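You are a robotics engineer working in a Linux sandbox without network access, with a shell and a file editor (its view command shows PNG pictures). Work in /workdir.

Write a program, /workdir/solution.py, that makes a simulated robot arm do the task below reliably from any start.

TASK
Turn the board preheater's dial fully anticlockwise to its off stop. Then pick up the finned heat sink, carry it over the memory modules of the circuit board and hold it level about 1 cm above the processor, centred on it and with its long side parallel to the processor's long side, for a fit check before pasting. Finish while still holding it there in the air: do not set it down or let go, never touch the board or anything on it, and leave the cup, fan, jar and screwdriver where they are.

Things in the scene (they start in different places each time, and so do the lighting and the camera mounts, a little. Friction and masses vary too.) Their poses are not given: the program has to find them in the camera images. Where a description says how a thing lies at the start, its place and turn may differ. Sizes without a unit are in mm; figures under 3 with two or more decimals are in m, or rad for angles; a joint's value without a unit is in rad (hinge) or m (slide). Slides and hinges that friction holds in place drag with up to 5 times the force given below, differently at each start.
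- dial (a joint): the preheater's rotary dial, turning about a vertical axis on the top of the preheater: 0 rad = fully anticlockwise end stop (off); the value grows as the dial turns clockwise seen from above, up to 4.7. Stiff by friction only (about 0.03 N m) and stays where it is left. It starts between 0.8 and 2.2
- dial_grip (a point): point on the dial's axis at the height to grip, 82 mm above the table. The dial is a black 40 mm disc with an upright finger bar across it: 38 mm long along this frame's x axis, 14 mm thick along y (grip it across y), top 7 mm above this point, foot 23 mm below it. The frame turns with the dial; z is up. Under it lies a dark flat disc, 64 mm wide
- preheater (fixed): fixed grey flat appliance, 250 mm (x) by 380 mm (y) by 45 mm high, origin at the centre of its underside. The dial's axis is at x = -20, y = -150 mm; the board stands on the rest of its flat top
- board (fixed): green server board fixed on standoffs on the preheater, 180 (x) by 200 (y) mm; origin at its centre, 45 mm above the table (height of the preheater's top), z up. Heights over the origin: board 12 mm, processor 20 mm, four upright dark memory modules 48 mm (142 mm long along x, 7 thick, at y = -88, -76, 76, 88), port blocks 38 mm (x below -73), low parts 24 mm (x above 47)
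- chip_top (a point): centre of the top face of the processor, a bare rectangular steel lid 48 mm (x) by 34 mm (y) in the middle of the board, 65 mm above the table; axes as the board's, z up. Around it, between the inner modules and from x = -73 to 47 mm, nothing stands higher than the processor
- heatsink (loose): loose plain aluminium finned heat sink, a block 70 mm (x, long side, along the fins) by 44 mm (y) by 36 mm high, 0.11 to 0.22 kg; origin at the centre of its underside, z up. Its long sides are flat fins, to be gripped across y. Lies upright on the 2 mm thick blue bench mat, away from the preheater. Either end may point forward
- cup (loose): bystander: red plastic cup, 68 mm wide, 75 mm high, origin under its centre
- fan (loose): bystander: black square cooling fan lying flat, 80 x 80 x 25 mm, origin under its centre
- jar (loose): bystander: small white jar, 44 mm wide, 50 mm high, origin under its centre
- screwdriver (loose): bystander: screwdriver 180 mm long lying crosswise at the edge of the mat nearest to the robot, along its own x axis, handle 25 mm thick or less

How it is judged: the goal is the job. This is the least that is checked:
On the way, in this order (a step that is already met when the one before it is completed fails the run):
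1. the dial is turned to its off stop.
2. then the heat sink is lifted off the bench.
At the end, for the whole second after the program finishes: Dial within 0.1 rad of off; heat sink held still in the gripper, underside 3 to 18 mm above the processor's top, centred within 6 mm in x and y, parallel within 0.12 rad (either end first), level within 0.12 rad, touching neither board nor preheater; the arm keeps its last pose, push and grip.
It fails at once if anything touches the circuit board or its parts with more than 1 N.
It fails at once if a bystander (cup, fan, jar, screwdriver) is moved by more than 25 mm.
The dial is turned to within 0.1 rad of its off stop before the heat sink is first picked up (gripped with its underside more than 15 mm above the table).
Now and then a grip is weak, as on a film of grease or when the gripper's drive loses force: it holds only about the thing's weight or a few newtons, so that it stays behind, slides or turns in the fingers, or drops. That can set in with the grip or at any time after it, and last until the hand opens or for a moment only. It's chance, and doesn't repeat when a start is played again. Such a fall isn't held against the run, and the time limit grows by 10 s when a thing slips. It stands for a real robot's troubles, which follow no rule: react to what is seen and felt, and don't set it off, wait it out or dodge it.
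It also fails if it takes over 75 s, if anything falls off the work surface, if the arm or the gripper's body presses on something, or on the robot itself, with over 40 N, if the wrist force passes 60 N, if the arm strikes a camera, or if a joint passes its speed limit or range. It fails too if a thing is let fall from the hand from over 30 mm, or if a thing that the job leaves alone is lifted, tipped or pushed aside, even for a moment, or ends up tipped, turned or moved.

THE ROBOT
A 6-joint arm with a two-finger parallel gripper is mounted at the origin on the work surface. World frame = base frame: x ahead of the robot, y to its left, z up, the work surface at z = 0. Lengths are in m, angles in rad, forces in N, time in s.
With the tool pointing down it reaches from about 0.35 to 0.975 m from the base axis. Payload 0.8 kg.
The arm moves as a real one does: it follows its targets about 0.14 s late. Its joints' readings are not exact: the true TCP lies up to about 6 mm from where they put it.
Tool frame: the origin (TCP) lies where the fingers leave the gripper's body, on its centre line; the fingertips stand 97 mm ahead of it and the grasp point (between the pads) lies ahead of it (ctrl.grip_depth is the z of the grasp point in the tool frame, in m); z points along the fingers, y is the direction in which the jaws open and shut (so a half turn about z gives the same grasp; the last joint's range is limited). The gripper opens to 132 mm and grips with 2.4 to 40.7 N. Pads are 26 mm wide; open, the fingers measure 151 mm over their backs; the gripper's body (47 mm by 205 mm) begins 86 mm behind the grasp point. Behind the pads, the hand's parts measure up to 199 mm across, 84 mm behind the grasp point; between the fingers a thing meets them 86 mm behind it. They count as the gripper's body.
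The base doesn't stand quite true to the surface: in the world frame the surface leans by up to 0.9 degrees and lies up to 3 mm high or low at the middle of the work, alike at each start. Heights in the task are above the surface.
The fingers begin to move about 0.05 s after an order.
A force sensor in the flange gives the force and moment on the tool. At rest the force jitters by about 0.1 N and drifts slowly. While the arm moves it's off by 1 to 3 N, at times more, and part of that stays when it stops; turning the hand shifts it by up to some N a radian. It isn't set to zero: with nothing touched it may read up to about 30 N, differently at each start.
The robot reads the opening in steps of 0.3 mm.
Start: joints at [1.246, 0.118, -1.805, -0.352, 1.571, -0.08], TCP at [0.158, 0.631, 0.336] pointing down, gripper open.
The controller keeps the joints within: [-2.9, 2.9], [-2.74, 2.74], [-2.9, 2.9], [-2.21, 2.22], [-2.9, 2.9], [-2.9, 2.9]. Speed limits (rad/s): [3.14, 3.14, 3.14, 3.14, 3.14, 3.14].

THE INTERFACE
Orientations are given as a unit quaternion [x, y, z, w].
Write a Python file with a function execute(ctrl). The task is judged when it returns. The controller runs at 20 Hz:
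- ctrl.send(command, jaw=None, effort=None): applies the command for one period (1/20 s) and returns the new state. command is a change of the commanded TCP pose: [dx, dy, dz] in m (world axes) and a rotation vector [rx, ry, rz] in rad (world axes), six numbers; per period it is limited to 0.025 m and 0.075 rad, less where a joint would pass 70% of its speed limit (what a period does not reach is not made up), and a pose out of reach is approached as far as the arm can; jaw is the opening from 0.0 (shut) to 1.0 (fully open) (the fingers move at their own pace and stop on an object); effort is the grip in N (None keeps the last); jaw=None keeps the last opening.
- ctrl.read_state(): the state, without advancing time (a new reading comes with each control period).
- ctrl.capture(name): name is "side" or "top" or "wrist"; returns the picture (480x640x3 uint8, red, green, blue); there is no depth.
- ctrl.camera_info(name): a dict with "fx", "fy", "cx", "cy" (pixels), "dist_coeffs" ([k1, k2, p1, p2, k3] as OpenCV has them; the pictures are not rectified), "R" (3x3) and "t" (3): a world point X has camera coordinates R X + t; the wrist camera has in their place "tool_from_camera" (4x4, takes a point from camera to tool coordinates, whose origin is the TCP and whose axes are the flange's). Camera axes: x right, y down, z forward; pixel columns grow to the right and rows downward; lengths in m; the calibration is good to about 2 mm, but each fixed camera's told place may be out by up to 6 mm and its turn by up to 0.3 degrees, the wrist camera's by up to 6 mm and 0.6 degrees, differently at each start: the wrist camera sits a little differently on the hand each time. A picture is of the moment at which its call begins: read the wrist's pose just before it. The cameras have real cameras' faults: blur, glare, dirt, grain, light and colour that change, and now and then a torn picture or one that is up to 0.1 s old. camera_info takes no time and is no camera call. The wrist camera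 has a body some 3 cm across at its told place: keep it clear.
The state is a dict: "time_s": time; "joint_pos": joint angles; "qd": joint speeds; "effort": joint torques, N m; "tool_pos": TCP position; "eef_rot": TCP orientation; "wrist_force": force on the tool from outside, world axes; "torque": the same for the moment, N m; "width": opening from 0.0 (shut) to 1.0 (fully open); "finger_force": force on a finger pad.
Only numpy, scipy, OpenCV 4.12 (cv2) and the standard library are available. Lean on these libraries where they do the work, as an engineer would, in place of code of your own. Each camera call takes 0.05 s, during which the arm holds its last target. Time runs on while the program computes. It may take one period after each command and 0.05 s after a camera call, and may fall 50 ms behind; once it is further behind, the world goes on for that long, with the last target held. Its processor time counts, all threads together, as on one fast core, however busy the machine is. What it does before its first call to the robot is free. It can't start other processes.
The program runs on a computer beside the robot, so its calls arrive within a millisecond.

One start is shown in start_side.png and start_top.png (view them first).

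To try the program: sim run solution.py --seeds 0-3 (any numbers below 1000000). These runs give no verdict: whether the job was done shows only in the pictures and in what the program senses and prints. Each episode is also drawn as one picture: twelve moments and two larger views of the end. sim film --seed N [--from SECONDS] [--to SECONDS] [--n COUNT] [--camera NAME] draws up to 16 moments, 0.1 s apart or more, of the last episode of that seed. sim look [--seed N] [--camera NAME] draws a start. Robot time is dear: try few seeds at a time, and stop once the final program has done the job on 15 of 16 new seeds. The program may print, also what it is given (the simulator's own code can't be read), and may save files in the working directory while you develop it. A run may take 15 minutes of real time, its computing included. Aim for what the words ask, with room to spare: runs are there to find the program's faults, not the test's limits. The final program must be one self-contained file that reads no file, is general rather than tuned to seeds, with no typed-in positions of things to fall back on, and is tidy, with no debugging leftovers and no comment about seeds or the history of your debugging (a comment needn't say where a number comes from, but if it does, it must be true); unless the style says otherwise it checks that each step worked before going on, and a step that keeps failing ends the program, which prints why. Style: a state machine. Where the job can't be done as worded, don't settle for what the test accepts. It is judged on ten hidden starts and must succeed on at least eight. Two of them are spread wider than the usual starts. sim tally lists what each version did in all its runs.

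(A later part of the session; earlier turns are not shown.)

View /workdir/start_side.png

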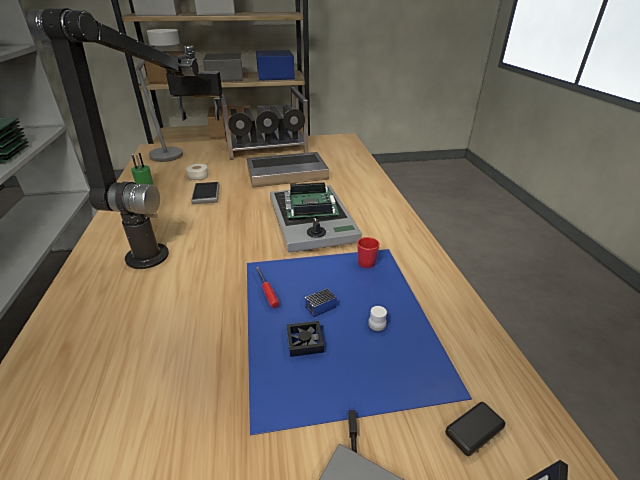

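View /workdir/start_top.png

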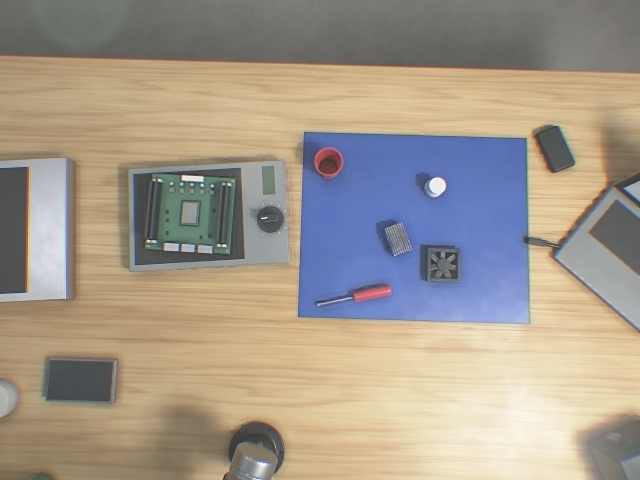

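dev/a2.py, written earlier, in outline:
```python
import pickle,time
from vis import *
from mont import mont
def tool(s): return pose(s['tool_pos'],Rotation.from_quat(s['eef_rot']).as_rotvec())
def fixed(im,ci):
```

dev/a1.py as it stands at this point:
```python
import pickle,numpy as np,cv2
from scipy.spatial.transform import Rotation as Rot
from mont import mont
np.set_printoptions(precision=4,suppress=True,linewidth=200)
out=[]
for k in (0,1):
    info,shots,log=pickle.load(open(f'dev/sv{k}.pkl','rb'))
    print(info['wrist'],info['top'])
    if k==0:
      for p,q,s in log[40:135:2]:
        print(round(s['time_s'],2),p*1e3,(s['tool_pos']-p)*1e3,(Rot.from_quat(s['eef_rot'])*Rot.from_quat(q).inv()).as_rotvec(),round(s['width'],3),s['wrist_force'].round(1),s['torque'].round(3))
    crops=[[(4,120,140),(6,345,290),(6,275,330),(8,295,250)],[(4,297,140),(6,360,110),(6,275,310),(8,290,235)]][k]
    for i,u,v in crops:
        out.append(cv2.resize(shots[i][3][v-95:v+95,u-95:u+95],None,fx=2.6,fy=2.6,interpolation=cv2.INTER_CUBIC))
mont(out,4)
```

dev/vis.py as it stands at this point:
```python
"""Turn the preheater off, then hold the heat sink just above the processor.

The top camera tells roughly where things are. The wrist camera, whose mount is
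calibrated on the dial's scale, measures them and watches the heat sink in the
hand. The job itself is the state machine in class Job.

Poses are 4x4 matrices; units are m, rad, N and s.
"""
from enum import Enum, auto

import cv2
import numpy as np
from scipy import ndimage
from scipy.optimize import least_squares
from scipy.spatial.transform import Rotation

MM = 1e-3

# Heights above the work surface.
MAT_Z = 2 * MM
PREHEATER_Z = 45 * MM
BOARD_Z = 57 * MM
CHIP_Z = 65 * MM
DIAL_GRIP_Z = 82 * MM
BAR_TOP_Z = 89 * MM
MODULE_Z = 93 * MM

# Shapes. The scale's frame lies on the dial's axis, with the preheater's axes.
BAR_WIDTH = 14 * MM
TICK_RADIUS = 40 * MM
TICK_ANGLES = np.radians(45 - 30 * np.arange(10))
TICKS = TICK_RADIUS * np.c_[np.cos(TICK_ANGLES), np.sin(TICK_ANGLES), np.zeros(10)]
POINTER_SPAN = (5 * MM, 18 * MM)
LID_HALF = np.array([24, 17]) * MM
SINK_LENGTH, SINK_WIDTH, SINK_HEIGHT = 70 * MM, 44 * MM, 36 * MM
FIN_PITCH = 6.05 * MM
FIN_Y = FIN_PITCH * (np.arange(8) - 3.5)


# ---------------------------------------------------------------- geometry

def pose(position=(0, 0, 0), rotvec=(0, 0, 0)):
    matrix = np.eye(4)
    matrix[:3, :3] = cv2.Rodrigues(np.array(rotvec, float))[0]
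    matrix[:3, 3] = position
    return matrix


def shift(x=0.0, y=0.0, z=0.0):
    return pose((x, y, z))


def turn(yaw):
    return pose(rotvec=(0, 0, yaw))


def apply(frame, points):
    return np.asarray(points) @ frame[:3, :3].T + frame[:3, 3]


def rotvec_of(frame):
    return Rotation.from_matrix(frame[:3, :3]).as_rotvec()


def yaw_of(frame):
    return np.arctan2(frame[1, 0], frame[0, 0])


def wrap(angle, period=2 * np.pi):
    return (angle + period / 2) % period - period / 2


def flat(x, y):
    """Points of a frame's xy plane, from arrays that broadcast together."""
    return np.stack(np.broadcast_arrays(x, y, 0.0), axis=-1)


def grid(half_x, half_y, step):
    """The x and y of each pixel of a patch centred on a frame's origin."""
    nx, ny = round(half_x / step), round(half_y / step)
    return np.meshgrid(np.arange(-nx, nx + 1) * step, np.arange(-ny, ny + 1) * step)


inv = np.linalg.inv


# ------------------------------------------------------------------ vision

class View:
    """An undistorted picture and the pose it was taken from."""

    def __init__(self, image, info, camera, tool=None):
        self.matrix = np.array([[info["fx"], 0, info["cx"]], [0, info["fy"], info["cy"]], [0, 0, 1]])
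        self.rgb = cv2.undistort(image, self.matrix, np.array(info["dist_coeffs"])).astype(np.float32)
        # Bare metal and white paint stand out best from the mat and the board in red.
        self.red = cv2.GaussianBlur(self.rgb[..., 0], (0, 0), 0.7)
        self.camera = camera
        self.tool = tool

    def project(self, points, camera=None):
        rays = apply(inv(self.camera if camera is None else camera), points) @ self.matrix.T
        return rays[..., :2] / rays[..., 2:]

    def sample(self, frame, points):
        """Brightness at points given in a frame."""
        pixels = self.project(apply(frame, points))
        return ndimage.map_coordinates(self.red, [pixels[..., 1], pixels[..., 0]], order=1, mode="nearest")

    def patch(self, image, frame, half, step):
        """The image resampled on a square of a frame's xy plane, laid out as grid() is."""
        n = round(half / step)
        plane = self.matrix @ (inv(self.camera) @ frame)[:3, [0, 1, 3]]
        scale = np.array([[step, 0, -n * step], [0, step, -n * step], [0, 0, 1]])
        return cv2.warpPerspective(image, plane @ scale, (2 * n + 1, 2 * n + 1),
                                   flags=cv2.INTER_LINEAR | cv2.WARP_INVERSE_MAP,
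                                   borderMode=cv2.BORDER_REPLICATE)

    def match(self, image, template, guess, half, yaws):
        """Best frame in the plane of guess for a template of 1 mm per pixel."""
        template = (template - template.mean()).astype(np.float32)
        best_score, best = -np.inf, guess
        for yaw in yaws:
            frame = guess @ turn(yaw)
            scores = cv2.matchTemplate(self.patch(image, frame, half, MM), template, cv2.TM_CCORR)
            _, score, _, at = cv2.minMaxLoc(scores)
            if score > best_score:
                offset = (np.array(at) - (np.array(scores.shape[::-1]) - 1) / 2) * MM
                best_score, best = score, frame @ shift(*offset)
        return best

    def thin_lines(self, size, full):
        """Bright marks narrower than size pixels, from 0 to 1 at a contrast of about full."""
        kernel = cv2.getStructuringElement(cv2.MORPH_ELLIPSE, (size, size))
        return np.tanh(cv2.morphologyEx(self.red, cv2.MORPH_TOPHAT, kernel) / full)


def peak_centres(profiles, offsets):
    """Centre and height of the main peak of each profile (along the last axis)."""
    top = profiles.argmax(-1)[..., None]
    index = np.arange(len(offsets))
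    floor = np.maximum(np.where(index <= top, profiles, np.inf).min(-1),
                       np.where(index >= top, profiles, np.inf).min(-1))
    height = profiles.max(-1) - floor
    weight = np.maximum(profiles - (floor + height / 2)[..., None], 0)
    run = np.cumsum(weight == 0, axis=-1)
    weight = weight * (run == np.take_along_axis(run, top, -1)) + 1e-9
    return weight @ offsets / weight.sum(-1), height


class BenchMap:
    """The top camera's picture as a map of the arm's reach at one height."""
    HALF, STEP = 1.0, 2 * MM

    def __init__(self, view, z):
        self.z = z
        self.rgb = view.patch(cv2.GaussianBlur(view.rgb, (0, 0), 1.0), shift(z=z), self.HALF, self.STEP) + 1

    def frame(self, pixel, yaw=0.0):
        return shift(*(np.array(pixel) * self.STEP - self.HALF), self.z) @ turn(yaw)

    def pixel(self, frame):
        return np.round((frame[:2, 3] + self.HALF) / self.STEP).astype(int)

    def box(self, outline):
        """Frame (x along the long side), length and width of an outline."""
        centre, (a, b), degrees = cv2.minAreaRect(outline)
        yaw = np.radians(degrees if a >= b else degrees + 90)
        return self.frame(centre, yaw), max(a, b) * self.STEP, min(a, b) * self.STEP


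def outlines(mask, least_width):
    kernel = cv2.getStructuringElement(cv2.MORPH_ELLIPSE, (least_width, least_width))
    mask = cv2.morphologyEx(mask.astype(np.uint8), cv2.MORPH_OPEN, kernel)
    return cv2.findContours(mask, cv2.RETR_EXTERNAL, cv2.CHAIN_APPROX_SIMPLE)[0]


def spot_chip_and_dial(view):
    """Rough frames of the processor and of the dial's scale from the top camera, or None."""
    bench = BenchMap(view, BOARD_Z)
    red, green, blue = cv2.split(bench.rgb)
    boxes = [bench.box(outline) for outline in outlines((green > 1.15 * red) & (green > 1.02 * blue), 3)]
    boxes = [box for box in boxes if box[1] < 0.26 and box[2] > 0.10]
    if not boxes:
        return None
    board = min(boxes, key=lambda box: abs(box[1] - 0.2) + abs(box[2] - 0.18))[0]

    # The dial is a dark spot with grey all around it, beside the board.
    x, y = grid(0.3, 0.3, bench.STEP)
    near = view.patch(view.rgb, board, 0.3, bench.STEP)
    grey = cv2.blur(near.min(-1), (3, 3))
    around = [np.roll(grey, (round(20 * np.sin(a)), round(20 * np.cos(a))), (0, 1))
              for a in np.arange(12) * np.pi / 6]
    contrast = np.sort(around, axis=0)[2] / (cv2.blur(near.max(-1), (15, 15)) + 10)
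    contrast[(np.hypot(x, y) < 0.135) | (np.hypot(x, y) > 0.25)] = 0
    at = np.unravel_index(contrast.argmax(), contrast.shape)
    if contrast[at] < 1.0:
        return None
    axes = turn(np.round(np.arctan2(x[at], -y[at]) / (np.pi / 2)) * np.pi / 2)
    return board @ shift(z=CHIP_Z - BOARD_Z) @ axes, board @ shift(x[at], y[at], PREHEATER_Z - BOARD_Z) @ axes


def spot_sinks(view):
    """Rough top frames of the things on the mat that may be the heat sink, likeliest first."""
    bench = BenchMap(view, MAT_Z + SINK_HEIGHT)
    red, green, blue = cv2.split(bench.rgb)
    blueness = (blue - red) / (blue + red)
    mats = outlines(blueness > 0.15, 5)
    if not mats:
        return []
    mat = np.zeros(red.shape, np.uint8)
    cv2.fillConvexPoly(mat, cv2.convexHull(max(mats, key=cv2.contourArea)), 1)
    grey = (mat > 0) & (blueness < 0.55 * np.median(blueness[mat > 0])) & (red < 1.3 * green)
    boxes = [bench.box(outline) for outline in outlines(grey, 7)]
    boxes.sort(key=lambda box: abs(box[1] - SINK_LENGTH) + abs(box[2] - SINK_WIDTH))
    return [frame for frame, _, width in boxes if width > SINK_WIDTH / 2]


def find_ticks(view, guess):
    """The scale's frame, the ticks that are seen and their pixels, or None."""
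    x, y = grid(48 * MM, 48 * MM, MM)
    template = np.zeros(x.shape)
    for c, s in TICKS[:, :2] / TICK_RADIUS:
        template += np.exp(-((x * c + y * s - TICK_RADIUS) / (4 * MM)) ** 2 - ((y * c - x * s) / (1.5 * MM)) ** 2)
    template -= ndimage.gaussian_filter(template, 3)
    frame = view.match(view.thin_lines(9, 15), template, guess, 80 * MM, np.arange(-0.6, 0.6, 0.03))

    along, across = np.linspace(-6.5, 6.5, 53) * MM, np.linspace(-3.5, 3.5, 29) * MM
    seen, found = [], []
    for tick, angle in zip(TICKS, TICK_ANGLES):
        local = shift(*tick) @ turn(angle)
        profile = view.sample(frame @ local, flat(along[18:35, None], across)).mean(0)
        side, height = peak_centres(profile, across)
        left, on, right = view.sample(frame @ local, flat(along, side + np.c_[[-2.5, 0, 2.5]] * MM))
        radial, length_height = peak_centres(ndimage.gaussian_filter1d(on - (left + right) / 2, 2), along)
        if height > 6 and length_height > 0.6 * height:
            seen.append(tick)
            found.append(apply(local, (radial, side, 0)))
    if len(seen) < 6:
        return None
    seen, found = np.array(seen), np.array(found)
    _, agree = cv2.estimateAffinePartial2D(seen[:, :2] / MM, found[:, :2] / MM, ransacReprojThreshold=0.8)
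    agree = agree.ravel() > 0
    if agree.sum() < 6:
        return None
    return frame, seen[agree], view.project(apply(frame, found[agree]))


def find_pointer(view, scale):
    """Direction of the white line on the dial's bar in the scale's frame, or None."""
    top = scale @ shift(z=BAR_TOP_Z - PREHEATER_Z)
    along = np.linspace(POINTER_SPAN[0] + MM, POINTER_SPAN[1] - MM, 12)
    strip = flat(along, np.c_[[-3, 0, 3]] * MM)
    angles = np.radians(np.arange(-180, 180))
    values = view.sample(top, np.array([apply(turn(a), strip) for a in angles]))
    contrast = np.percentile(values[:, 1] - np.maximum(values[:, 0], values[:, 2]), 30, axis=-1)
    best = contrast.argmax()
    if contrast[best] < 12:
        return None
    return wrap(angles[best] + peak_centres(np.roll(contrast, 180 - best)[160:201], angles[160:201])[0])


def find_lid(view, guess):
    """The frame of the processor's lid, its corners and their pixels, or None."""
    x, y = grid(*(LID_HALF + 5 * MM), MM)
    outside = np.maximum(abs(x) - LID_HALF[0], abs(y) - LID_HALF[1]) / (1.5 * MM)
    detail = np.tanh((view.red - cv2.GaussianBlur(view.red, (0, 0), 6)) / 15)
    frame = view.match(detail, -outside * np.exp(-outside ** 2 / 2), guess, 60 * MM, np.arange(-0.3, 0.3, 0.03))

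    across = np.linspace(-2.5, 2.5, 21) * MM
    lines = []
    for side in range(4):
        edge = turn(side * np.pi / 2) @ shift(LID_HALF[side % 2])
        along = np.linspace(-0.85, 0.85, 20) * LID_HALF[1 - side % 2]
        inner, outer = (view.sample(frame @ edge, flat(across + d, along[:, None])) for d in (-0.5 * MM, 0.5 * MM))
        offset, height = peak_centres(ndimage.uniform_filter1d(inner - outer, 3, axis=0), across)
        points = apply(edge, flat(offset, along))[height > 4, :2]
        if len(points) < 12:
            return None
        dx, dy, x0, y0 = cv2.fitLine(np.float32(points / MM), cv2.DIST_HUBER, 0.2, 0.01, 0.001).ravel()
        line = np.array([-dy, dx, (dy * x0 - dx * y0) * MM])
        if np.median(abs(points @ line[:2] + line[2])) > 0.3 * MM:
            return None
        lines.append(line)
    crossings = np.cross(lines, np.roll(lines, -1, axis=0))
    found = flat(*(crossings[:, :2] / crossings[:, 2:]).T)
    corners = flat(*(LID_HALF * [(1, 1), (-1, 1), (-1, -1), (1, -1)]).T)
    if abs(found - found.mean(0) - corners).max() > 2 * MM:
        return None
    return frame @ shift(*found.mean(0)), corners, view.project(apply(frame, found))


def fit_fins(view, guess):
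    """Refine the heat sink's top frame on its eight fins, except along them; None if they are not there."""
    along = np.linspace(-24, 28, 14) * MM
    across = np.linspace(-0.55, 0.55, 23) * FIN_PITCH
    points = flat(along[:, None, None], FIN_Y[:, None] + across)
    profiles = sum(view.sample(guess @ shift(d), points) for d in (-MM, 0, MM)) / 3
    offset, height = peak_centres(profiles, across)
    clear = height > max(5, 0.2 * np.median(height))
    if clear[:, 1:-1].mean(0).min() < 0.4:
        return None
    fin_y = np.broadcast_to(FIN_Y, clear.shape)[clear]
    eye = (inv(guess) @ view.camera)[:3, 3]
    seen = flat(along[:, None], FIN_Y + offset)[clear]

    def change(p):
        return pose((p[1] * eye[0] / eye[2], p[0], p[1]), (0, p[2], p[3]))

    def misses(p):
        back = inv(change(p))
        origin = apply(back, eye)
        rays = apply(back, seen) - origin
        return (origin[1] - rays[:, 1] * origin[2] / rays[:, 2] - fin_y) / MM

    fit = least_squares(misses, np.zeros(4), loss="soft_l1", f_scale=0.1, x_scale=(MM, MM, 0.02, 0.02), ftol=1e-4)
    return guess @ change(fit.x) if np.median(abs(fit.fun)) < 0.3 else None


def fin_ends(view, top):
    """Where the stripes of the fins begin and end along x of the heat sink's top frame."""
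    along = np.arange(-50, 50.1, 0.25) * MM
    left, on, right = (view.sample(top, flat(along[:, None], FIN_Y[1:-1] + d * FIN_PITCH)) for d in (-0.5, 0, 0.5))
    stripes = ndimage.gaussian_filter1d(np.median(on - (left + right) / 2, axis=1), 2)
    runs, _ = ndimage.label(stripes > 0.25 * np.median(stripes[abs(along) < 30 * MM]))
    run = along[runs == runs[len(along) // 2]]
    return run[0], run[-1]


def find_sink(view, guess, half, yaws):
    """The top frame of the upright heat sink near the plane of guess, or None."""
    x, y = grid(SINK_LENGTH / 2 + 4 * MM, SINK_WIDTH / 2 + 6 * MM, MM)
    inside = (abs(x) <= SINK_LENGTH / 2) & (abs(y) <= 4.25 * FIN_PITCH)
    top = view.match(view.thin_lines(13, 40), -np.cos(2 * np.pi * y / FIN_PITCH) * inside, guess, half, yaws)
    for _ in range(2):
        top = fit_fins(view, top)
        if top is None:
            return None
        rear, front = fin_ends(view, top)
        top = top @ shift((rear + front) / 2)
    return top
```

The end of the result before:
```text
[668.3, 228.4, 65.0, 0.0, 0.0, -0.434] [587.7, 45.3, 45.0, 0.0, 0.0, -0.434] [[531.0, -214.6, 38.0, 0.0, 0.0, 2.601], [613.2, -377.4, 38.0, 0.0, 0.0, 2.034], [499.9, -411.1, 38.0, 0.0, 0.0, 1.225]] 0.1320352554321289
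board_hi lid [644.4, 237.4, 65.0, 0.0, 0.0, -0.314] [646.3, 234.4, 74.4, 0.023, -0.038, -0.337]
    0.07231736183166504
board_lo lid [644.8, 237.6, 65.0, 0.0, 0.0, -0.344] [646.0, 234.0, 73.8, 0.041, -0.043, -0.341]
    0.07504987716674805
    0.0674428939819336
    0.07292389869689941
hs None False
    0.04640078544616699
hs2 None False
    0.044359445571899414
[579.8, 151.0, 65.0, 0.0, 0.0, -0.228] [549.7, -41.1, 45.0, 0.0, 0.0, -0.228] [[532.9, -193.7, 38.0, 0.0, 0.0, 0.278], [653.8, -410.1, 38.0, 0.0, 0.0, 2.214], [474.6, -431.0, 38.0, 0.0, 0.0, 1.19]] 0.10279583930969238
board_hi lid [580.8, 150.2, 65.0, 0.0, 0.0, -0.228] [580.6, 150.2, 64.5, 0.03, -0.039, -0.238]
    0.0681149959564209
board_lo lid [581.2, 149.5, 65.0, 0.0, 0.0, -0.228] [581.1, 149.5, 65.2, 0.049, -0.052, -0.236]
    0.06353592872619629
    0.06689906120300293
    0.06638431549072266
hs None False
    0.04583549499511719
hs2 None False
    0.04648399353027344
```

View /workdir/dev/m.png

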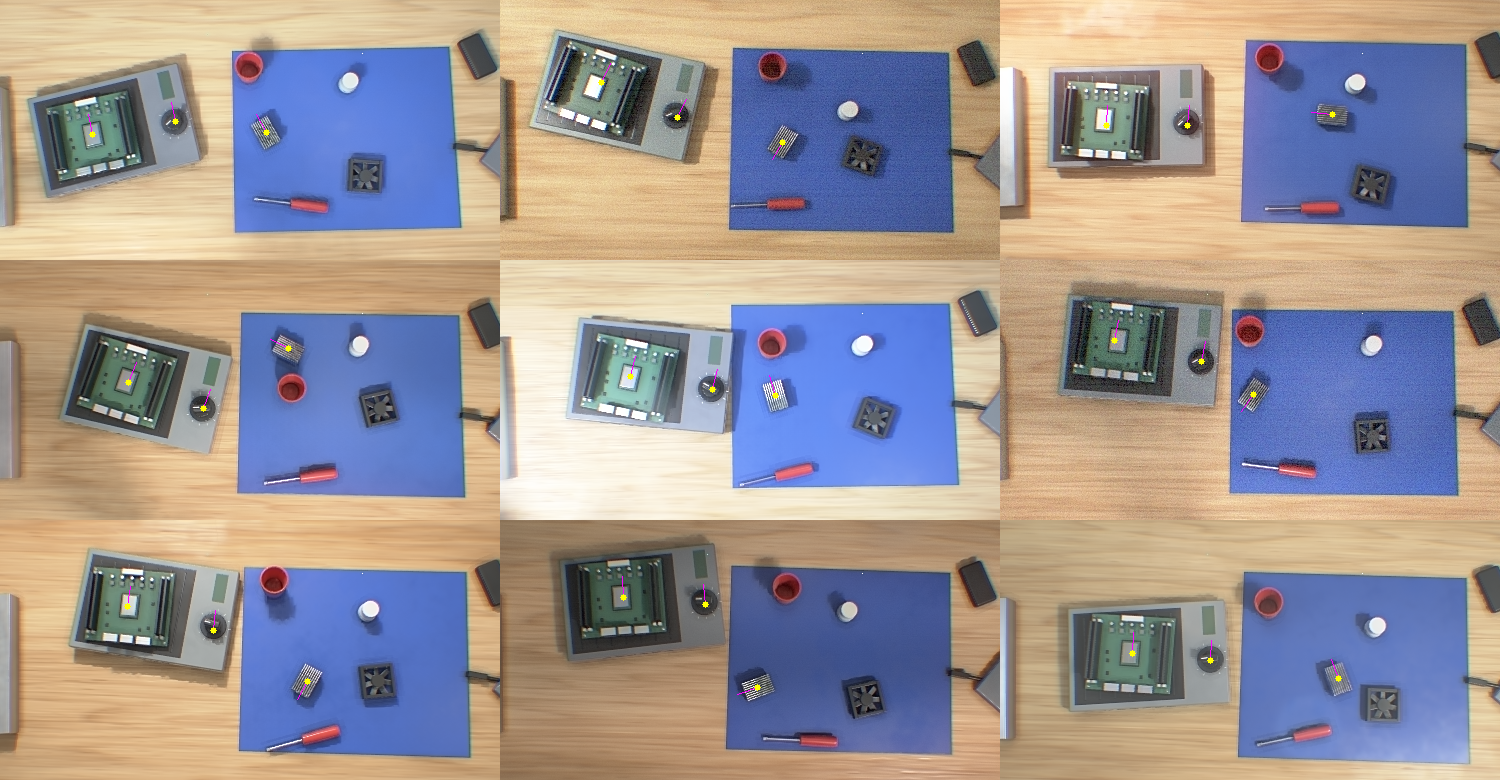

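```bash
cd /workdir; cat > dev/a3.py <<'E'
from a2 import *
out=[]
for k in (0,1):
    info,shots,log=pickle.load(open(f'dev/sv{k}.pkl','rb'))
    v=fixed(shots[0][3],info['top']); chip,dial=spot_chip_and_dial(v); sk=spot_sinks(v)
    for i,F in ((6,dial),(6,dial@shift(z=.044)),(8,sk[0])):
        tag,c,s,im=shots[i]
        v=View(im,info['wrist'],tool(s)@info['wrist']['tool_from_camera'])
        p=v.patch(v.rgb,F,.06,.0002).astype(np.uint8); p[::50,::5]=(255,255,0); p[::5,::50]=(255,255,0); out.append(p[::-1])
mont(out)
E
python3 dev/a3.py
```

View /workdir/dev/m.png

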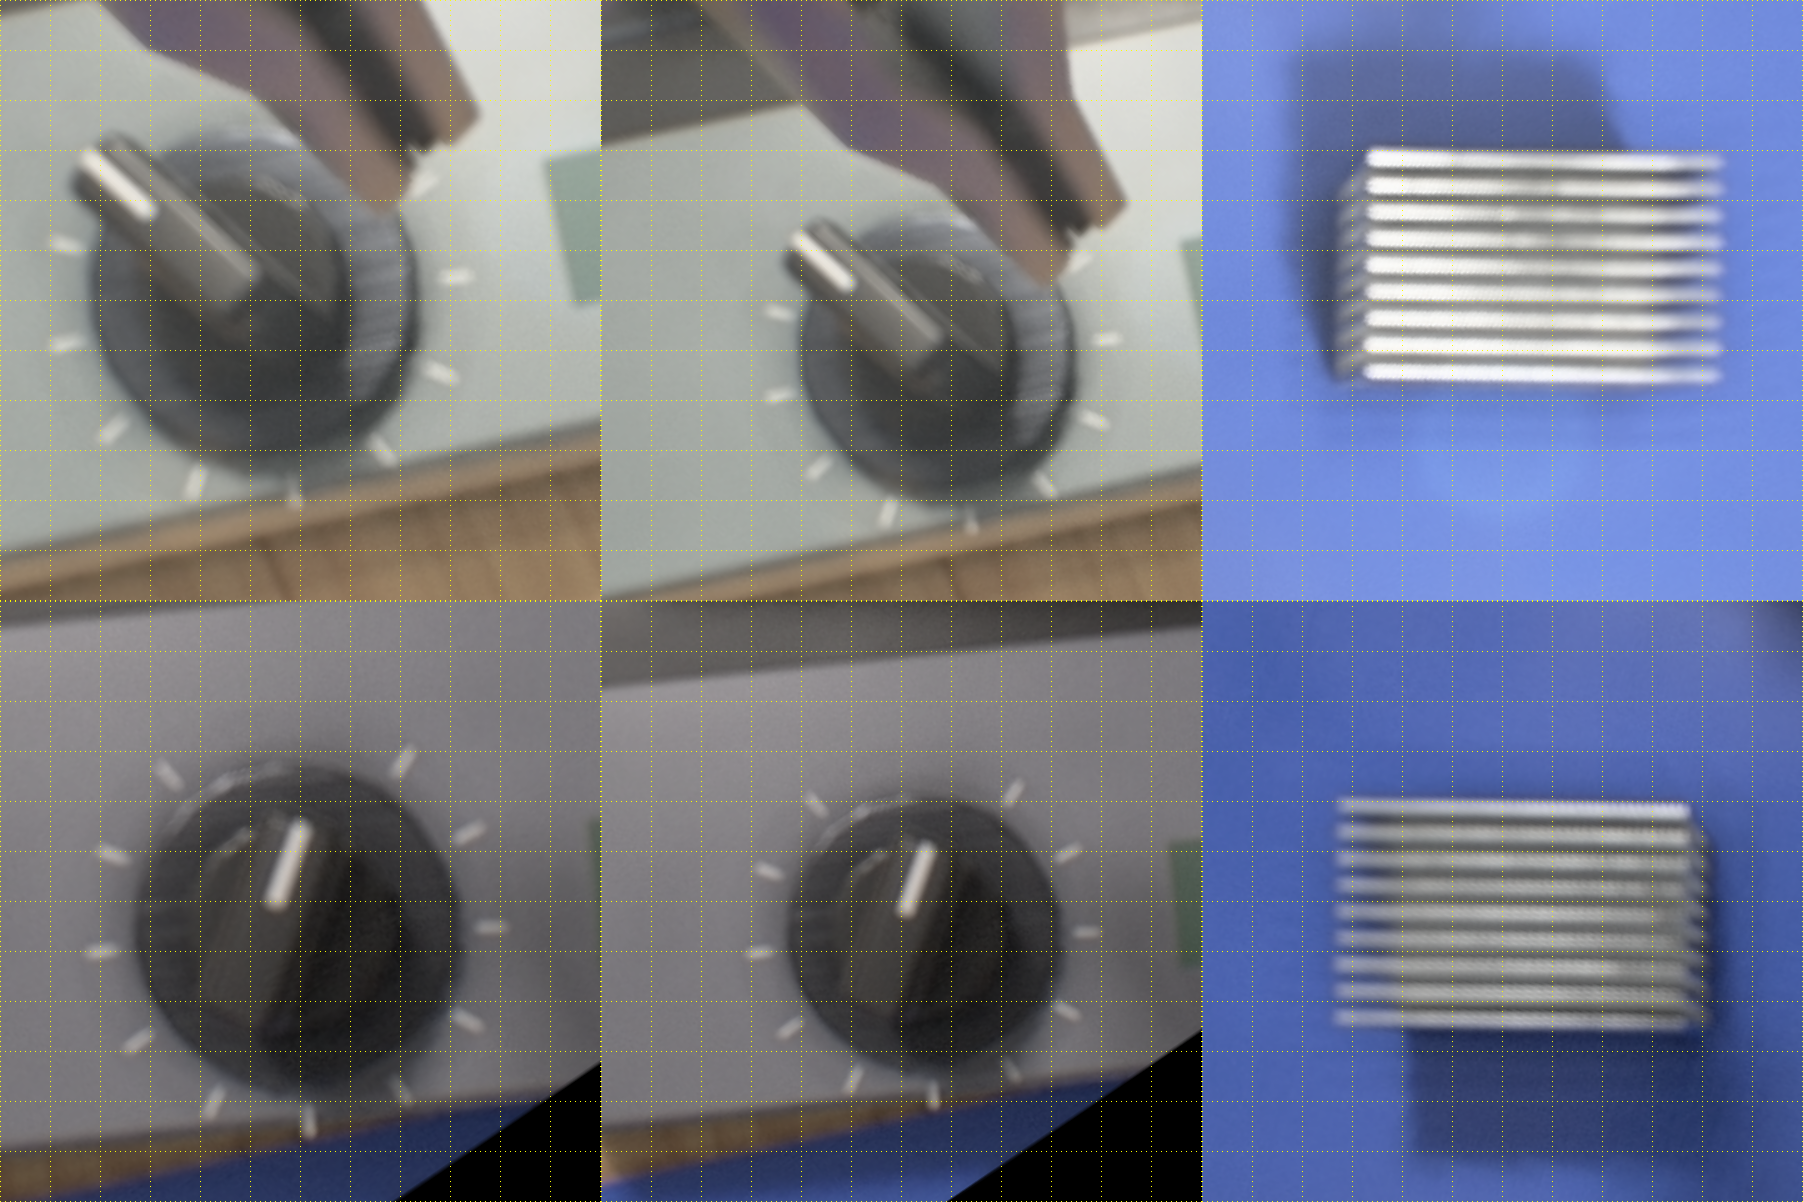

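```bash
cd /workdir; python3 - <<'E'
s=open('dev/vis.py').read()
for a,b in [("TICK_RADIUS = 40","TICK_RADIUS = 39"),("np.radians(45 - 30 * np.arange(10))","-np.pi / 2 + 0.5 * np.arange(-5, 6)"),("np.zeros(10)","np.zeros(11)"),
("6.05 * MM","5.33 * MM"),("(np.arange(8) - 3.5)","np.arange(-4, 5)"),("eight fins","nine fins"),("4.25 * FIN","4.75 * FIN"),("-np.cos(2 * np.pi * y","np.cos(2 * np.pi * y"),
("""    boxes = [bench.box(outline) for outline in outlines((green > 1.15 * red) & (green > 1.02 * blue), 3)]
""","""    mask = cv2.medianBlur(np.uint8((green > 1.12 * red + 3) & (green > 1.02 * blue + 2)), 3)
    boxes = [bench.box(outline) for outline in outlines(cv2.morphologyEx(mask, cv2.MORPH_CLOSE, disc(9)), 3)]
"""),
("""        kernel = cv2.getStructuringElement(cv2.MORPH_ELLIPSE, (size, size))
        return np.tanh(cv2.morphologyEx(self.red, cv2.MORPH_TOPHAT, kernel) / full)""","""        return np.tanh(cv2.morphologyEx(self.red, cv2.MORPH_TOPHAT, disc(size)) / full)"""),
("""    kernel = cv2.getStructuringElement(cv2.MORPH_ELLIPSE, (least_width, least_width))
    mask = cv2.morphologyEx(mask.astype(np.uint8), cv2.MORPH_OPEN, kernel)""","""    mask = cv2.morphologyEx(np.uint8(mask), cv2.MORPH_OPEN, disc(least_width))"""),
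("class View:","def disc(size):\n    return cv2.getStructuringElement(cv2.MORPH_ELLIPSE, (size, size))\n\n\nclass View:"),
]:
    assert a in s,a; s=s.replace(a,b)
open('dev/vis.py','w').write(s)
E
python3 dev/a2.py
```

```text
[667.0, 228.9, 65.0, 0.0, 0.0, -0.421] [588.9, 44.7, 45.0, 0.0, 0.0, -0.421] [[531.0, -214.6, 38.0, 0.0, 0.0, 2.601], [613.2, -377.4, 38.0, 0.0, 0.0, 2.034], [499.9, -411.1, 38.0, 0.0, 0.0, 1.225]] 0.10821294784545898
board_hi ticks [577.0, 42.9, 45.0, 0.0, 0.0, -0.271] 8 [578.3, 43.9, 49.4, 0.007, 0.004, -0.263] 2.278780685644934
board_hi lid [644.4, 237.4, 65.0, 0.0, 0.0, -0.331] [646.4, 234.4, 74.7, 0.024, -0.04, -0.338]
    0.08676743507385254
board_lo ticks [576.7, 41.9, 45.0, 0.0, 0.0, -0.271] 10 [578.3, 43.8, 48.8, 0.004, 0.004, -0.261] 2.235437563838958
board_lo lid [644.8, 237.6, 65.0, 0.0, 0.0, -0.331] [646.0, 234.0, 73.9, 0.037, -0.046, -0.341]
    0.082366943359375
dial ticks [578.7, 45.5, 45.0, 0.0, 0.0, -0.271] 9 [580.0, 44.3, 48.6, 0.001, 0.006, -0.261] None
    0.07983279228210449
dial2 ticks [580.8, 49.1, 45.0, 0.0, 0.0, -0.271] 7 [581.2, 48.2, 48.2, 0.006, 0.018, -0.258] 2.222753007751159
    0.07352209091186523
hs [520.4, -216.1, 37.4, 0.002, -0.001, 2.587] (np.float64(-0.035500000000000004), np.float64(0.035500000000000004))
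    0.05901169776916504
hs2 [520.5, -216.0, 37.7, 0.01, -0.003, 2.585] (np.float64(-0.035500000000000004), np.float64(0.035500000000000004))
    0.05710649490356445
[579.5, 147.9, 65.0, 0.0, 0.0, -0.216] [550.5, -40.3, 45.0, 0.0, 0.0, -0.216] [[532.9, -193.7, 38.0, 0.0, 0.0, 0.278], [653.8, -410.1, 38.0, 0.0, 0.0, 2.214], [474.6, -431.0, 38.0, 0.0, 0.0, 1.19]] 0.06801056861877441
board_hi ticks [550.2, -42.2, 45.0, 0.0, 0.0, -0.156] 8 [550.2, -41.9, 46.0, 0.005, 0.011, -0.168] 1.1194139178756872
board_hi lid [580.8, 150.2, 65.0, 0.0, 0.0, -0.246] [580.6, 150.2, 64.4, 0.038, -0.04, -0.238]
    0.07766318321228027
board_lo lid [581.2, 149.5, 65.0, 0.0, 0.0, -0.246] [581.1, 149.5, 65.2, 0.05, -0.053, -0.235]
    0.06937623023986816
dial ticks [552.3, -41.6, 45.0, 0.0, 0.0, -0.156] 10 [552.5, -41.3, 47.4, -0.013, -0.01, -0.161] 1.1555710189611705
    0.07103300094604492
dial2 ticks [547.6, -45.9, 45.0, 0.0, 0.0, -0.156] 11 [548.0, -45.9, 46.7, -0.016, 0.016, -0.163] 1.1161217950653253
    0.07092666625976562
hs [533.6, -190.4, 36.1, -0.003, 0.025, 0.266] (np.float64(-0.035500000000000004), np.float64(0.035500000000000004))
    0.05717730522155762
hs2 [534.0, -195.8, 36.5, 0.0, -0.003, 0.263] (np.float64(-0.035), np.float64(0.035))
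    0.058966636657714844
```

```bash
cd /workdir; sed -i 's/guess, 60 \* MM, np.arange(-0.3, 0.3, 0.03))/guess, 85 * MM, np.arange(-0.3, 0.3, 0.03))/' dev/vis.py
python3 - <<'E'
s=open('dev/vis.py').read()
s=s.replace('''

# ---------------------------------------------------------------- geometry''','''POINTER_OFF = np.pi

# How the job is done.
PERIOD = 0.05
WRIST_RANGE = 2.2            # of the last joint; keeps the wrist camera away from the forearm
TRAVEL_Z = 0.25              # TCP height at which the empty hand clears everything
JAW_STROKE = 132 * MM
DIAL_OPENING, DIAL_EFFORT = 34 * MM, 25.0
SINK_OPENING, SINK_EFFORT = 60 * MM, 30.0
SINK_GRIP_DEPTH = 14 * MM    # of the grasp point under the heat sink's top
STOP_TORQUE = 0.2
DIAL_TOLERANCE = 0.06
CARRY_CLEARANCE = 30 * MM    # over the memory modules
FIT_GAP = 10 * MM
MAX_TRIES = 4


# ---------------------------------------------------------------- geometry''',1).replace("\nPOINTER_OFF","\nPOINTER_OFF")
s+='''

def calibrate(mount, tick_sightings, lid_sightings):
    """Fit the wrist camera's mount and the frames of scale and processor to all sightings.

    A sighting is (view, rough frame, model points, pixels). The last result is the pixel error.
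    """
    sightings = tick_sightings + lid_sightings
    sigma = np.r_[[3.5 * MM] * 3, [0.006] * 3,        # mount
                  [50 * MM] * 3, 0.01, 0.01, 0.5,     # scale
                  50 * MM, 50 * MM, 0.5,              # processor, in a plane parallel to the scale's
                  np.tile([0.6 * MM] * 3 + [0.002] * 3, len(sightings))]   # errors of the arm's readings
    scale_guess = tick_sightings[0][1]
    chip_on_scale = inv(scale_guess) @ lid_sightings[0][1]

    def unpack(x):
        p = x * sigma
        scale = scale_guess @ pose(p[6:9], p[9:12])
        chip = scale @ chip_on_scale @ shift(p[12], p[13]) @ turn(p[14])
        return mount @ pose(p[:3], p[3:6]), scale, chip, p[15:].reshape(-1, 6)

    def pixel_errors(x):
        camera, scale, chip, slops = unpack(x)
        errors = []
        for i, ((view, _, points, pixels), slop) in enumerate(zip(sightings, slops)):
            is_lid = i >= len(tick_sightings)
            eye = view.tool @ pose(slop[:3], slop[3:]) @ camera
            error = view.project(apply(chip if is_lid else scale, points), eye) - pixels
            if is_lid:   # glare swells the lid, so its centre counts for more than its outline
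                error = 0.25 * error.mean(0) + 0.1 * error
            errors.append(error.ravel())
        return np.concatenate(errors)

    fit = least_squares(lambda x: np.r_[pixel_errors(x) / 0.3, x], np.zeros(len(sigma)), method="lm", ftol=1e-4)
    return *unpack(fit.x)[:3], np.sqrt(np.mean(pixel_errors(fit.x) ** 2))


# ------------------------------------------------------------------- robot

class Robot:
    """Smooth straight moves, the gripper and the cameras."""

    def __init__(self, ctrl):
        self.ctrl = ctrl
        self.mount = np.array(ctrl.camera_info("wrist")["tool_from_camera"])
        self.wait(0.8)   # the arm takes up its own weight
        self.target = self.tool()

    def read(self, name):
        return self.ctrl.read_state()[name]

    def tool(self):
        state = self.ctrl.read_state()
        return pose(state["tool_pos"], Rotation.from_quat(state["eef_rot"]).as_rotvec())

    def opening(self):
        return self.read("width") * JAW_STROKE

    def wait(self, seconds):
        for _ in range(round(seconds / PERIOD)):
            self.ctrl.send(np.zeros(6))

    def step(self, target):
        self.ctrl.send(np.r_[target[:3, 3] - self.target[:3, 3], rotvec_of(target @ inv(self.target))])
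        self.target = target

    def move(self, goal, speed=0.3, spin=1.3, stop=None):
        """Go to goal. Returns False if stop(), asked after each period, cuts the move short."""
        start = self.target
        travel = goal[:3, 3] - start[:3, 3]
        swing = wrap(bearing(goal) - bearing(start)) - (wrist_angle(goal) - wrist_angle(start))
        lean = rotvec_of(goal @ inv(turn(swing) @ start))
        distance = np.linalg.norm(travel)
        seconds = max(np.pi / 2 * max(distance / speed, abs(swing) / spin), 3 * np.sqrt(distance), 0.2)
        for phase in np.linspace(0, np.pi, round(seconds / PERIOD) + 1)[1:]:
            share = (1 - np.cos(phase)) / 2
            target = pose(rotvec=share * lean) @ turn(share * swing) @ start
            target[:3, 3] = start[:3, 3] + share * travel
            self.step(target)
            if stop and stop():
                return False
        return True

    def settle(self):
        """Wait until the hand has been still for longer than a picture can be old."""
        tips = []
        for _ in range(25):
            self.wait(PERIOD)
            tips.append(apply(self.tool(), (0.05, 0, 0.15)))
            if len(tips) >= 4 and np.ptp(tips[-4:], axis=0).max() < 0.5 * MM:
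                return

    def arrive(self, goal, **how):
        """Go to goal, come to rest and trim away what the readings say is left."""
        self.move(goal, **how)
        self.settle()
        error = inv(goal) @ self.tool()
        if np.linalg.norm(error[:3, 3]) > 3 * MM or np.linalg.norm(rotvec_of(error)) > 0.015:
            self.target = self.tool()
            self.move(goal)
            self.settle()

    def push_guard(self, limit):
        """A stop test that fires when the wrist force has changed by limit."""
        rest = self.read("wrist_force")
        return lambda: np.linalg.norm(self.read("wrist_force") - rest) > limit

    def set_jaws(self, opening, effort=None):
        self.ctrl.send(np.zeros(6), jaw=opening / JAW_STROKE, effort=effort)

    def work_jaws(self, opening, effort=None):
        """Move the jaws and return the opening at which they come to rest."""
        self.set_jaws(opening, effort)
        history = []
        for _ in range(30):
            self.wait(PERIOD)
            history.append(self.opening())
            if len(history) >= 5 and np.ptp(history[-4:]) < 0.5 * MM:
                break
        return history[-1]

    def look(self):
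        tool = self.tool()
        return View(self.ctrl.capture("wrist"), self.ctrl.camera_info("wrist"), tool @ self.mount, tool)

    def look_from_top(self):
        info = self.ctrl.camera_info("top")
        image = np.uint8(np.median([self.ctrl.capture("top") for _ in range(3)], axis=0))
        return View(image, info, inv(pose(info["t"], Rotation.from_matrix(info["R"]).as_rotvec())))


def hand_over(frame, z, yaw):
    """Pose of the hand pointing down over a frame's origin, with the TCP at height z."""
    return shift(*frame[:2, 3], z) @ turn(yaw) @ pose(rotvec=(np.pi, 0, 0))


def bearing(frame):
    return np.arctan2(frame[1, 3], frame[0, 3])


def wrist_angle(frame):
    """Angle of the last joint when the hand points down with its x along the frame's."""
    return wrap(bearing(frame) - yaw_of(frame))


def facing_out(frame):
    """The frame or its half turn, whichever needs less of the last joint."""
    return frame if abs(wrist_angle(frame)) <= np.pi / 2 else frame @ turn(np.pi)


# ----------------------------------------------------------- state machine

class State(Enum):
    SCAN_BENCH = auto()
    SURVEY = auto()
    READ_DIAL = auto()
    GRIP_DIAL = auto()
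    TURN_DIAL = auto()
    FIND_SINK = auto()
    GRIP_SINK = auto()
    LIFT = auto()
    CARRY = auto()
    LOWER = auto()
    CHECK_FIT = auto()
    RECOVER = auto()
    DONE = auto()


class StepFailed(Exception):
    """A step's check failed; the job goes on from the state resume."""

    def __init__(self, reason, resume):
        super().__init__(reason)
        self.resume = resume


class Job:
    """Each state has a method of its name, which returns the next state or raises StepFailed."""

    def __init__(self, ctrl):
        self.robot = Robot(ctrl)
        self.grip_depth = ctrl.grip_depth
        self.scale = None        # frame of the dial's scale
        self.chip = None         # frame of the processor's top
        self.dial_angle = None   # clockwise from off
        self.strokes = 0
        self.sink_guesses = []
        self.sink = None         # frame of the heat sink's top where it stands
        self.gripped = None      # that frame in the tool's when the jaws closed
        self.held = None         # and when last seen
        self.next_watch = 0.0

    def run(self):
        state, failures = State.SCAN_BENCH, dict.fromkeys(State, 0)
        while state is not State.DONE:
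            try:
                state = getattr(self, state.name.lower())()
            except StepFailed as failure:
                failures[state] += 1
                self.report(f"{state.name} failed: {failure}")
                if failures[state] >= MAX_TRIES or failure.resume is None:
                    self.report("giving up")
                    return
                state = failure.resume

    def report(self, text):
        print(f"[{self.robot.read('time_s'):5.1f} s] {text}")

    def sight(self, finder, guess):
        """A sighting that two pictures agree on, as any one may be torn; or None."""
        earlier = []
        for _ in range(4):
            view = self.robot.look()
            found = finder(view, guess)
            if found is None:
                continue
            pixels = dict(zip(map(tuple, found[1]), found[2]))
            for other in earlier:
                gaps = [np.linalg.norm(pixels[point] - other[point]) for point in pixels if point in other]
                if len(gaps) >= 4 and max(gaps) < 2:
                    return view, *found
            earlier.append(pixels)
        return None

    def let_go(self, opening):
        """Open the jaws and rise clear."""
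        robot = self.robot
        robot.work_jaws(opening)
        robot.move(hand_over(robot.target, TRAVEL_Z, yaw_of(robot.target)))

    # Finding things

    def scan_bench(self):
        view = self.robot.look_from_top()
        found = spot_chip_and_dial(view)
        if found is None:
            raise StepFailed("the top camera shows no board with a dial beside it", State.SCAN_BENCH)
        self.chip, self.scale = found
        self.sink_guesses = spot_sinks(view)
        return State.SURVEY

    def survey(self):
        """See the processor from two places, and the scale with the hand turned three ways."""
        robot = self.robot
        lids, ticks = [], []
        for x, y in ((-0.02, 0.05), (-0.02, -0.06), (-0.06, 0), (0.02, 0)):
            robot.arrive(hand_over(self.chip @ shift(x, y), TRAVEL_Z, yaw_of(facing_out(self.chip))), speed=0.42)
            lids += filter(None, [self.sight(find_lid, self.chip)])
            if len(lids) == 2:
                break
        for wrist in (-0.7, 0.4, 1.5, 2.1, 1.0, -0.2):
            robot.arrive(hand_over(self.scale, TRAVEL_Z - 0.02, bearing(self.scale) - wrist))
            ticks += filter(None, [self.sight(find_ticks, self.scale)])
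            if len(ticks) == 3:
                break
        if not lids or len(ticks) < 2:
            raise StepFailed("the wrist camera does not find the processor and the dial", State.SURVEY)
        mount, scale, chip, error = calibrate(robot.mount, ticks, lids)
        if error > 0.8:
            raise StepFailed(f"the pictures disagree by {error:.1f} pixels", State.SURVEY)
        robot.mount, self.scale, self.chip = mount, scale, facing_out(chip)
        return State.READ_DIAL

    # The dial

    def read_dial(self):
        robot = self.robot
        robot.set_jaws(JAW_STROKE)
        for back in (0, 0.03, 0.06):
            robot.arrive(hand_over(self.scale, TRAVEL_Z - 0.02, yaw_of(robot.target)) @ shift(-back))
            pointers = [find_pointer(robot.look(), self.scale) for _ in range(3)]
            angles = [wrap(POINTER_OFF - pointer - 2.35) + 2.35 for pointer in pointers if pointer is not None]
            if len(angles) >= 2 and np.diff(sorted(angles)).min() < 0.05:
                break
        else:
            raise StepFailed("the dial's pointer is not to be seen", State.READ_DIAL)
        self.dial_angle = np.median(angles)
        self.report(f"dial seen at {self.dial_angle:.3f} rad")
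        return State.FIND_SINK if self.strokes else State.GRIP_DIAL

    def grip_dial(self):
        robot = self.robot
        bar = self.scale @ turn(POINTER_OFF - self.dial_angle)
        # Turning anticlockwise lowers the last joint's angle, so start as high as its range allows.
        yaw = bearing(bar) - (WRIST_RANGE - (WRIST_RANGE - wrist_angle(bar)) % np.pi)
        grasp = hand_over(bar, bar[2, 3] + DIAL_GRIP_Z - PREHEATER_Z + self.grip_depth, yaw)
        robot.set_jaws(DIAL_OPENING, DIAL_EFFORT)
        robot.arrive(shift(z=35 * MM) @ grasp)
        if not robot.move(grasp, speed=0.07, stop=robot.push_guard(8)):
            self.let_go(DIAL_OPENING)
            raise StepFailed("the fingers met something on the way down to the dial", State.READ_DIAL)
        robot.settle()
        if abs(robot.work_jaws(0) - BAR_WIDTH) > 4 * MM:
            self.let_go(DIAL_OPENING)
            raise StepFailed("the jaws did not close across the dial's bar", State.READ_DIAL)
        return State.TURN_DIAL

    def turn_dial(self):
        """Turn briskly to just short of off, then feel for the stop."""
        robot = self.robot
        start = robot.target
        room = wrist_angle(start) + WRIST_RANGE
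        robot.move(start @ turn(-np.clip(self.dial_angle - 0.25, 0, room)), spin=1.0,
                   stop=lambda t=robot.read("torque")[2], g=robot.push_guard(25): g() or abs(robot.read("torque")[2] - t) > 0.9)
        torques = []
        for _ in range(45):
            robot.step(robot.target @ turn(-0.25 * PERIOD))
            torques.append(robot.read("torque")[2])
            if len(torques) > 8 and np.median(torques[2:8]) - torques[-1] > STOP_TORQUE:
                break
        robot.step(robot.target @ turn(0.03))
        self.strokes += 1
        robot.work_jaws(DIAL_OPENING)
        robot.move(shift(z=35 * MM) @ robot.target)
        return State.READ_DIAL

    # The heat sink

    def find_sink(self):
        robot = self.robot
        robot.set_jaws(JAW_STROKE)
        for guess in self.sink_guesses:
            guess = facing_out(guess)
            for _ in range(3):
                # From here the camera is above the fins, so that both their ends are outlines.
                robot.arrive(hand_over(guess @ shift(-55 * MM), TRAVEL_Z - 0.03, yaw_of(guess)))
                top = self.measure_sink(guess)
                if top is None:
                    break
                error = inv(guess) @ top
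                if np.linalg.norm(error[:2, 3]) < 20 * MM and abs(yaw_of(error)) < 0.3:
                    self.sink = top
                    return State.GRIP_SINK
                guess = facing_out(top)
        raise StepFailed("no upright heat sink is to be seen", None)

    def measure_sink(self, guess):
        earlier = []
        for _ in range(4):
            top = find_sink(self.robot.look(), guess, 90 * MM, np.arange(-1.57, 1.57, 0.04))
            if top is None:
                continue
            if any(np.linalg.norm((top - other)[:3, 3]) < 1.5 * MM for other in earlier):
                return shift(*top[:3, 3]) @ turn(yaw_of(top))
            earlier.append(top)
        return None

    def grip_sink(self):
        robot = self.robot
        grasp = hand_over(self.sink, self.sink[2, 3] - SINK_GRIP_DEPTH + self.grip_depth, yaw_of(self.sink))
        robot.set_jaws(SINK_OPENING, SINK_EFFORT)
        robot.arrive(shift(z=85 * MM) @ grasp)
        if not robot.move(grasp, speed=0.1, stop=robot.push_guard(8)):
            self.let_go(SINK_OPENING)
            raise StepFailed("the fingers met something on the way down to the heat sink", State.FIND_SINK)
        robot.settle()
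        opening = robot.work_jaws(0)
        self.held = inv(grasp) @ self.sink
        if abs(opening - SINK_WIDTH) > 4 * MM or not any(self.see_held() for _ in range(3)):
            self.let_go(SINK_OPENING)
            raise StepFailed("the jaws did not close across the heat sink", State.FIND_SINK)
        self.gripped = self.held
        return State.LIFT

    def see_held(self):
        """Measure the heat sink's pose in the hand; False if it is not seen there."""
        view = self.robot.look()
        top = fit_fins(view, view.tool @ self.held)
        if top is None:
            return False
        self.held = inv(view.tool) @ top
        return True

    def slipping(self):
        if self.robot.read("time_s") >= self.next_watch:
            self.see_held()
            self.next_watch = self.robot.read("time_s") + 0.3
        return False

    def hand_for(self, underside):
        """Pose of the hand that brings the held heat sink's underside to a frame."""
        return underside @ shift(z=SINK_HEIGHT) @ inv(self.held)

    def lift(self):
        robot = self.robot
        z = self.hand_for(self.chip @ shift(z=MODULE_Z - CHIP_Z + CARRY_CLEARANCE))[2, 3]
        robot.move(hand_over(robot.target, z, yaw_of(robot.target)), speed=0.15, stop=self.slipping)
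        return State.CARRY

    def carry(self):
        robot = self.robot
        robot.move(self.hand_for(self.chip @ shift(-65 * MM, 0, MODULE_Z - CHIP_Z + CARRY_CLEARANCE)), stop=self.slipping)
        robot.settle()
        found = self.sight(find_lid, self.chip)
        print("chip change", found and (inv(self.chip) @ found[1])[:3, 3])
        return State.LOWER

    def lower(self):
        robot = self.robot
        robot.move(self.hand_for(self.chip @ shift(z=40 * MM)), stop=self.slipping)
        robot.move(self.hand_for(self.chip @ shift(z=FIT_GAP)), speed=0.05, stop=self.slipping)
        return State.CHECK_FIT

    def check_fit(self):
        self.robot.wait(3)
        self.see_held()
        return State.DONE


def execute(ctrl):
    cv2.setNumThreads(1)
    Job(ctrl).run()
'''
open('solution.py','w').write(s)
E
cat > dev/tail.py <<'E'

import pickle as _p, os as _o
_execute=execute
class _Rec:
    def __init__(s,c): s.c=c; s.grip_depth=c.grip_depth; s.log=[]; s.shots=[]; s.job=None
    def read_state(s): return s.c.read_state()
    def camera_info(s,n): return s.c.camera_info(n)
    def send(s,cmd,jaw=None,effort=None):
        if 'INJECT' in globals(): jaw,effort=INJECT(s,jaw,effort)
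        r=s.c.send(cmd,jaw=jaw,effort=effort); s.log.append((s.tag(),s.job.robot.target.copy() if s.job else None,r)); return r
    def tag(s): return getattr(s,'state','')
    def capture(s,n):
        st=s.c.read_state(); im=s.c.capture(n); j=s.job
        s.shots.append((s.tag(),n,st,im,dict(mount=j.robot.mount,held=j.held,sink=j.sink,chip=j.chip,scale=j.scale))); return im
def execute(ctrl):
    cv2.setNumThreads(1); r=_Rec(ctrl); j=Job(r); r.job=j
    for st in State:
        n=st.name.lower()
        if hasattr(j,n):
            def w(f=getattr(j,n),n=n):
                r.state=n; return f()
            setattr(j,n,w)
    try: j.run()
    finally:
        r.state='end'; r.capture('wrist'); r.capture('side')
        k=len([f for f in _o.listdir('dev') if f.startswith('rec')]); print('rec',k)
        _p.dump(({c:ctrl.camera_info(c) for c in('top','side','wrist')},r.shots,r.log),open(f'dev/rec{k}.pkl','wb'))
E
cat solution.py dev/tail.py > dev/run.py; sim run dev/run.py --seeds 2
```

```text
seed 2: ran (39.87 s, 0.67 s of it while the program computed)
  peaks (forces smoothed over 0.04 s; joint_speed as a share of its limit): {'wrist_N': 7.87, 'joint_speed': 0.72}
  printed:
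    [ 14.5 s] dial seen at 0.920 rad
    [ 21.6 s] dial seen at -0.069 rad
    chip change [-5.40814362e-05 -5.95202670e-04  0.00000000e+00]
    rec 0
seed 2 drawn, picture: /workdir/pics/film_4_2.png
1 run
```

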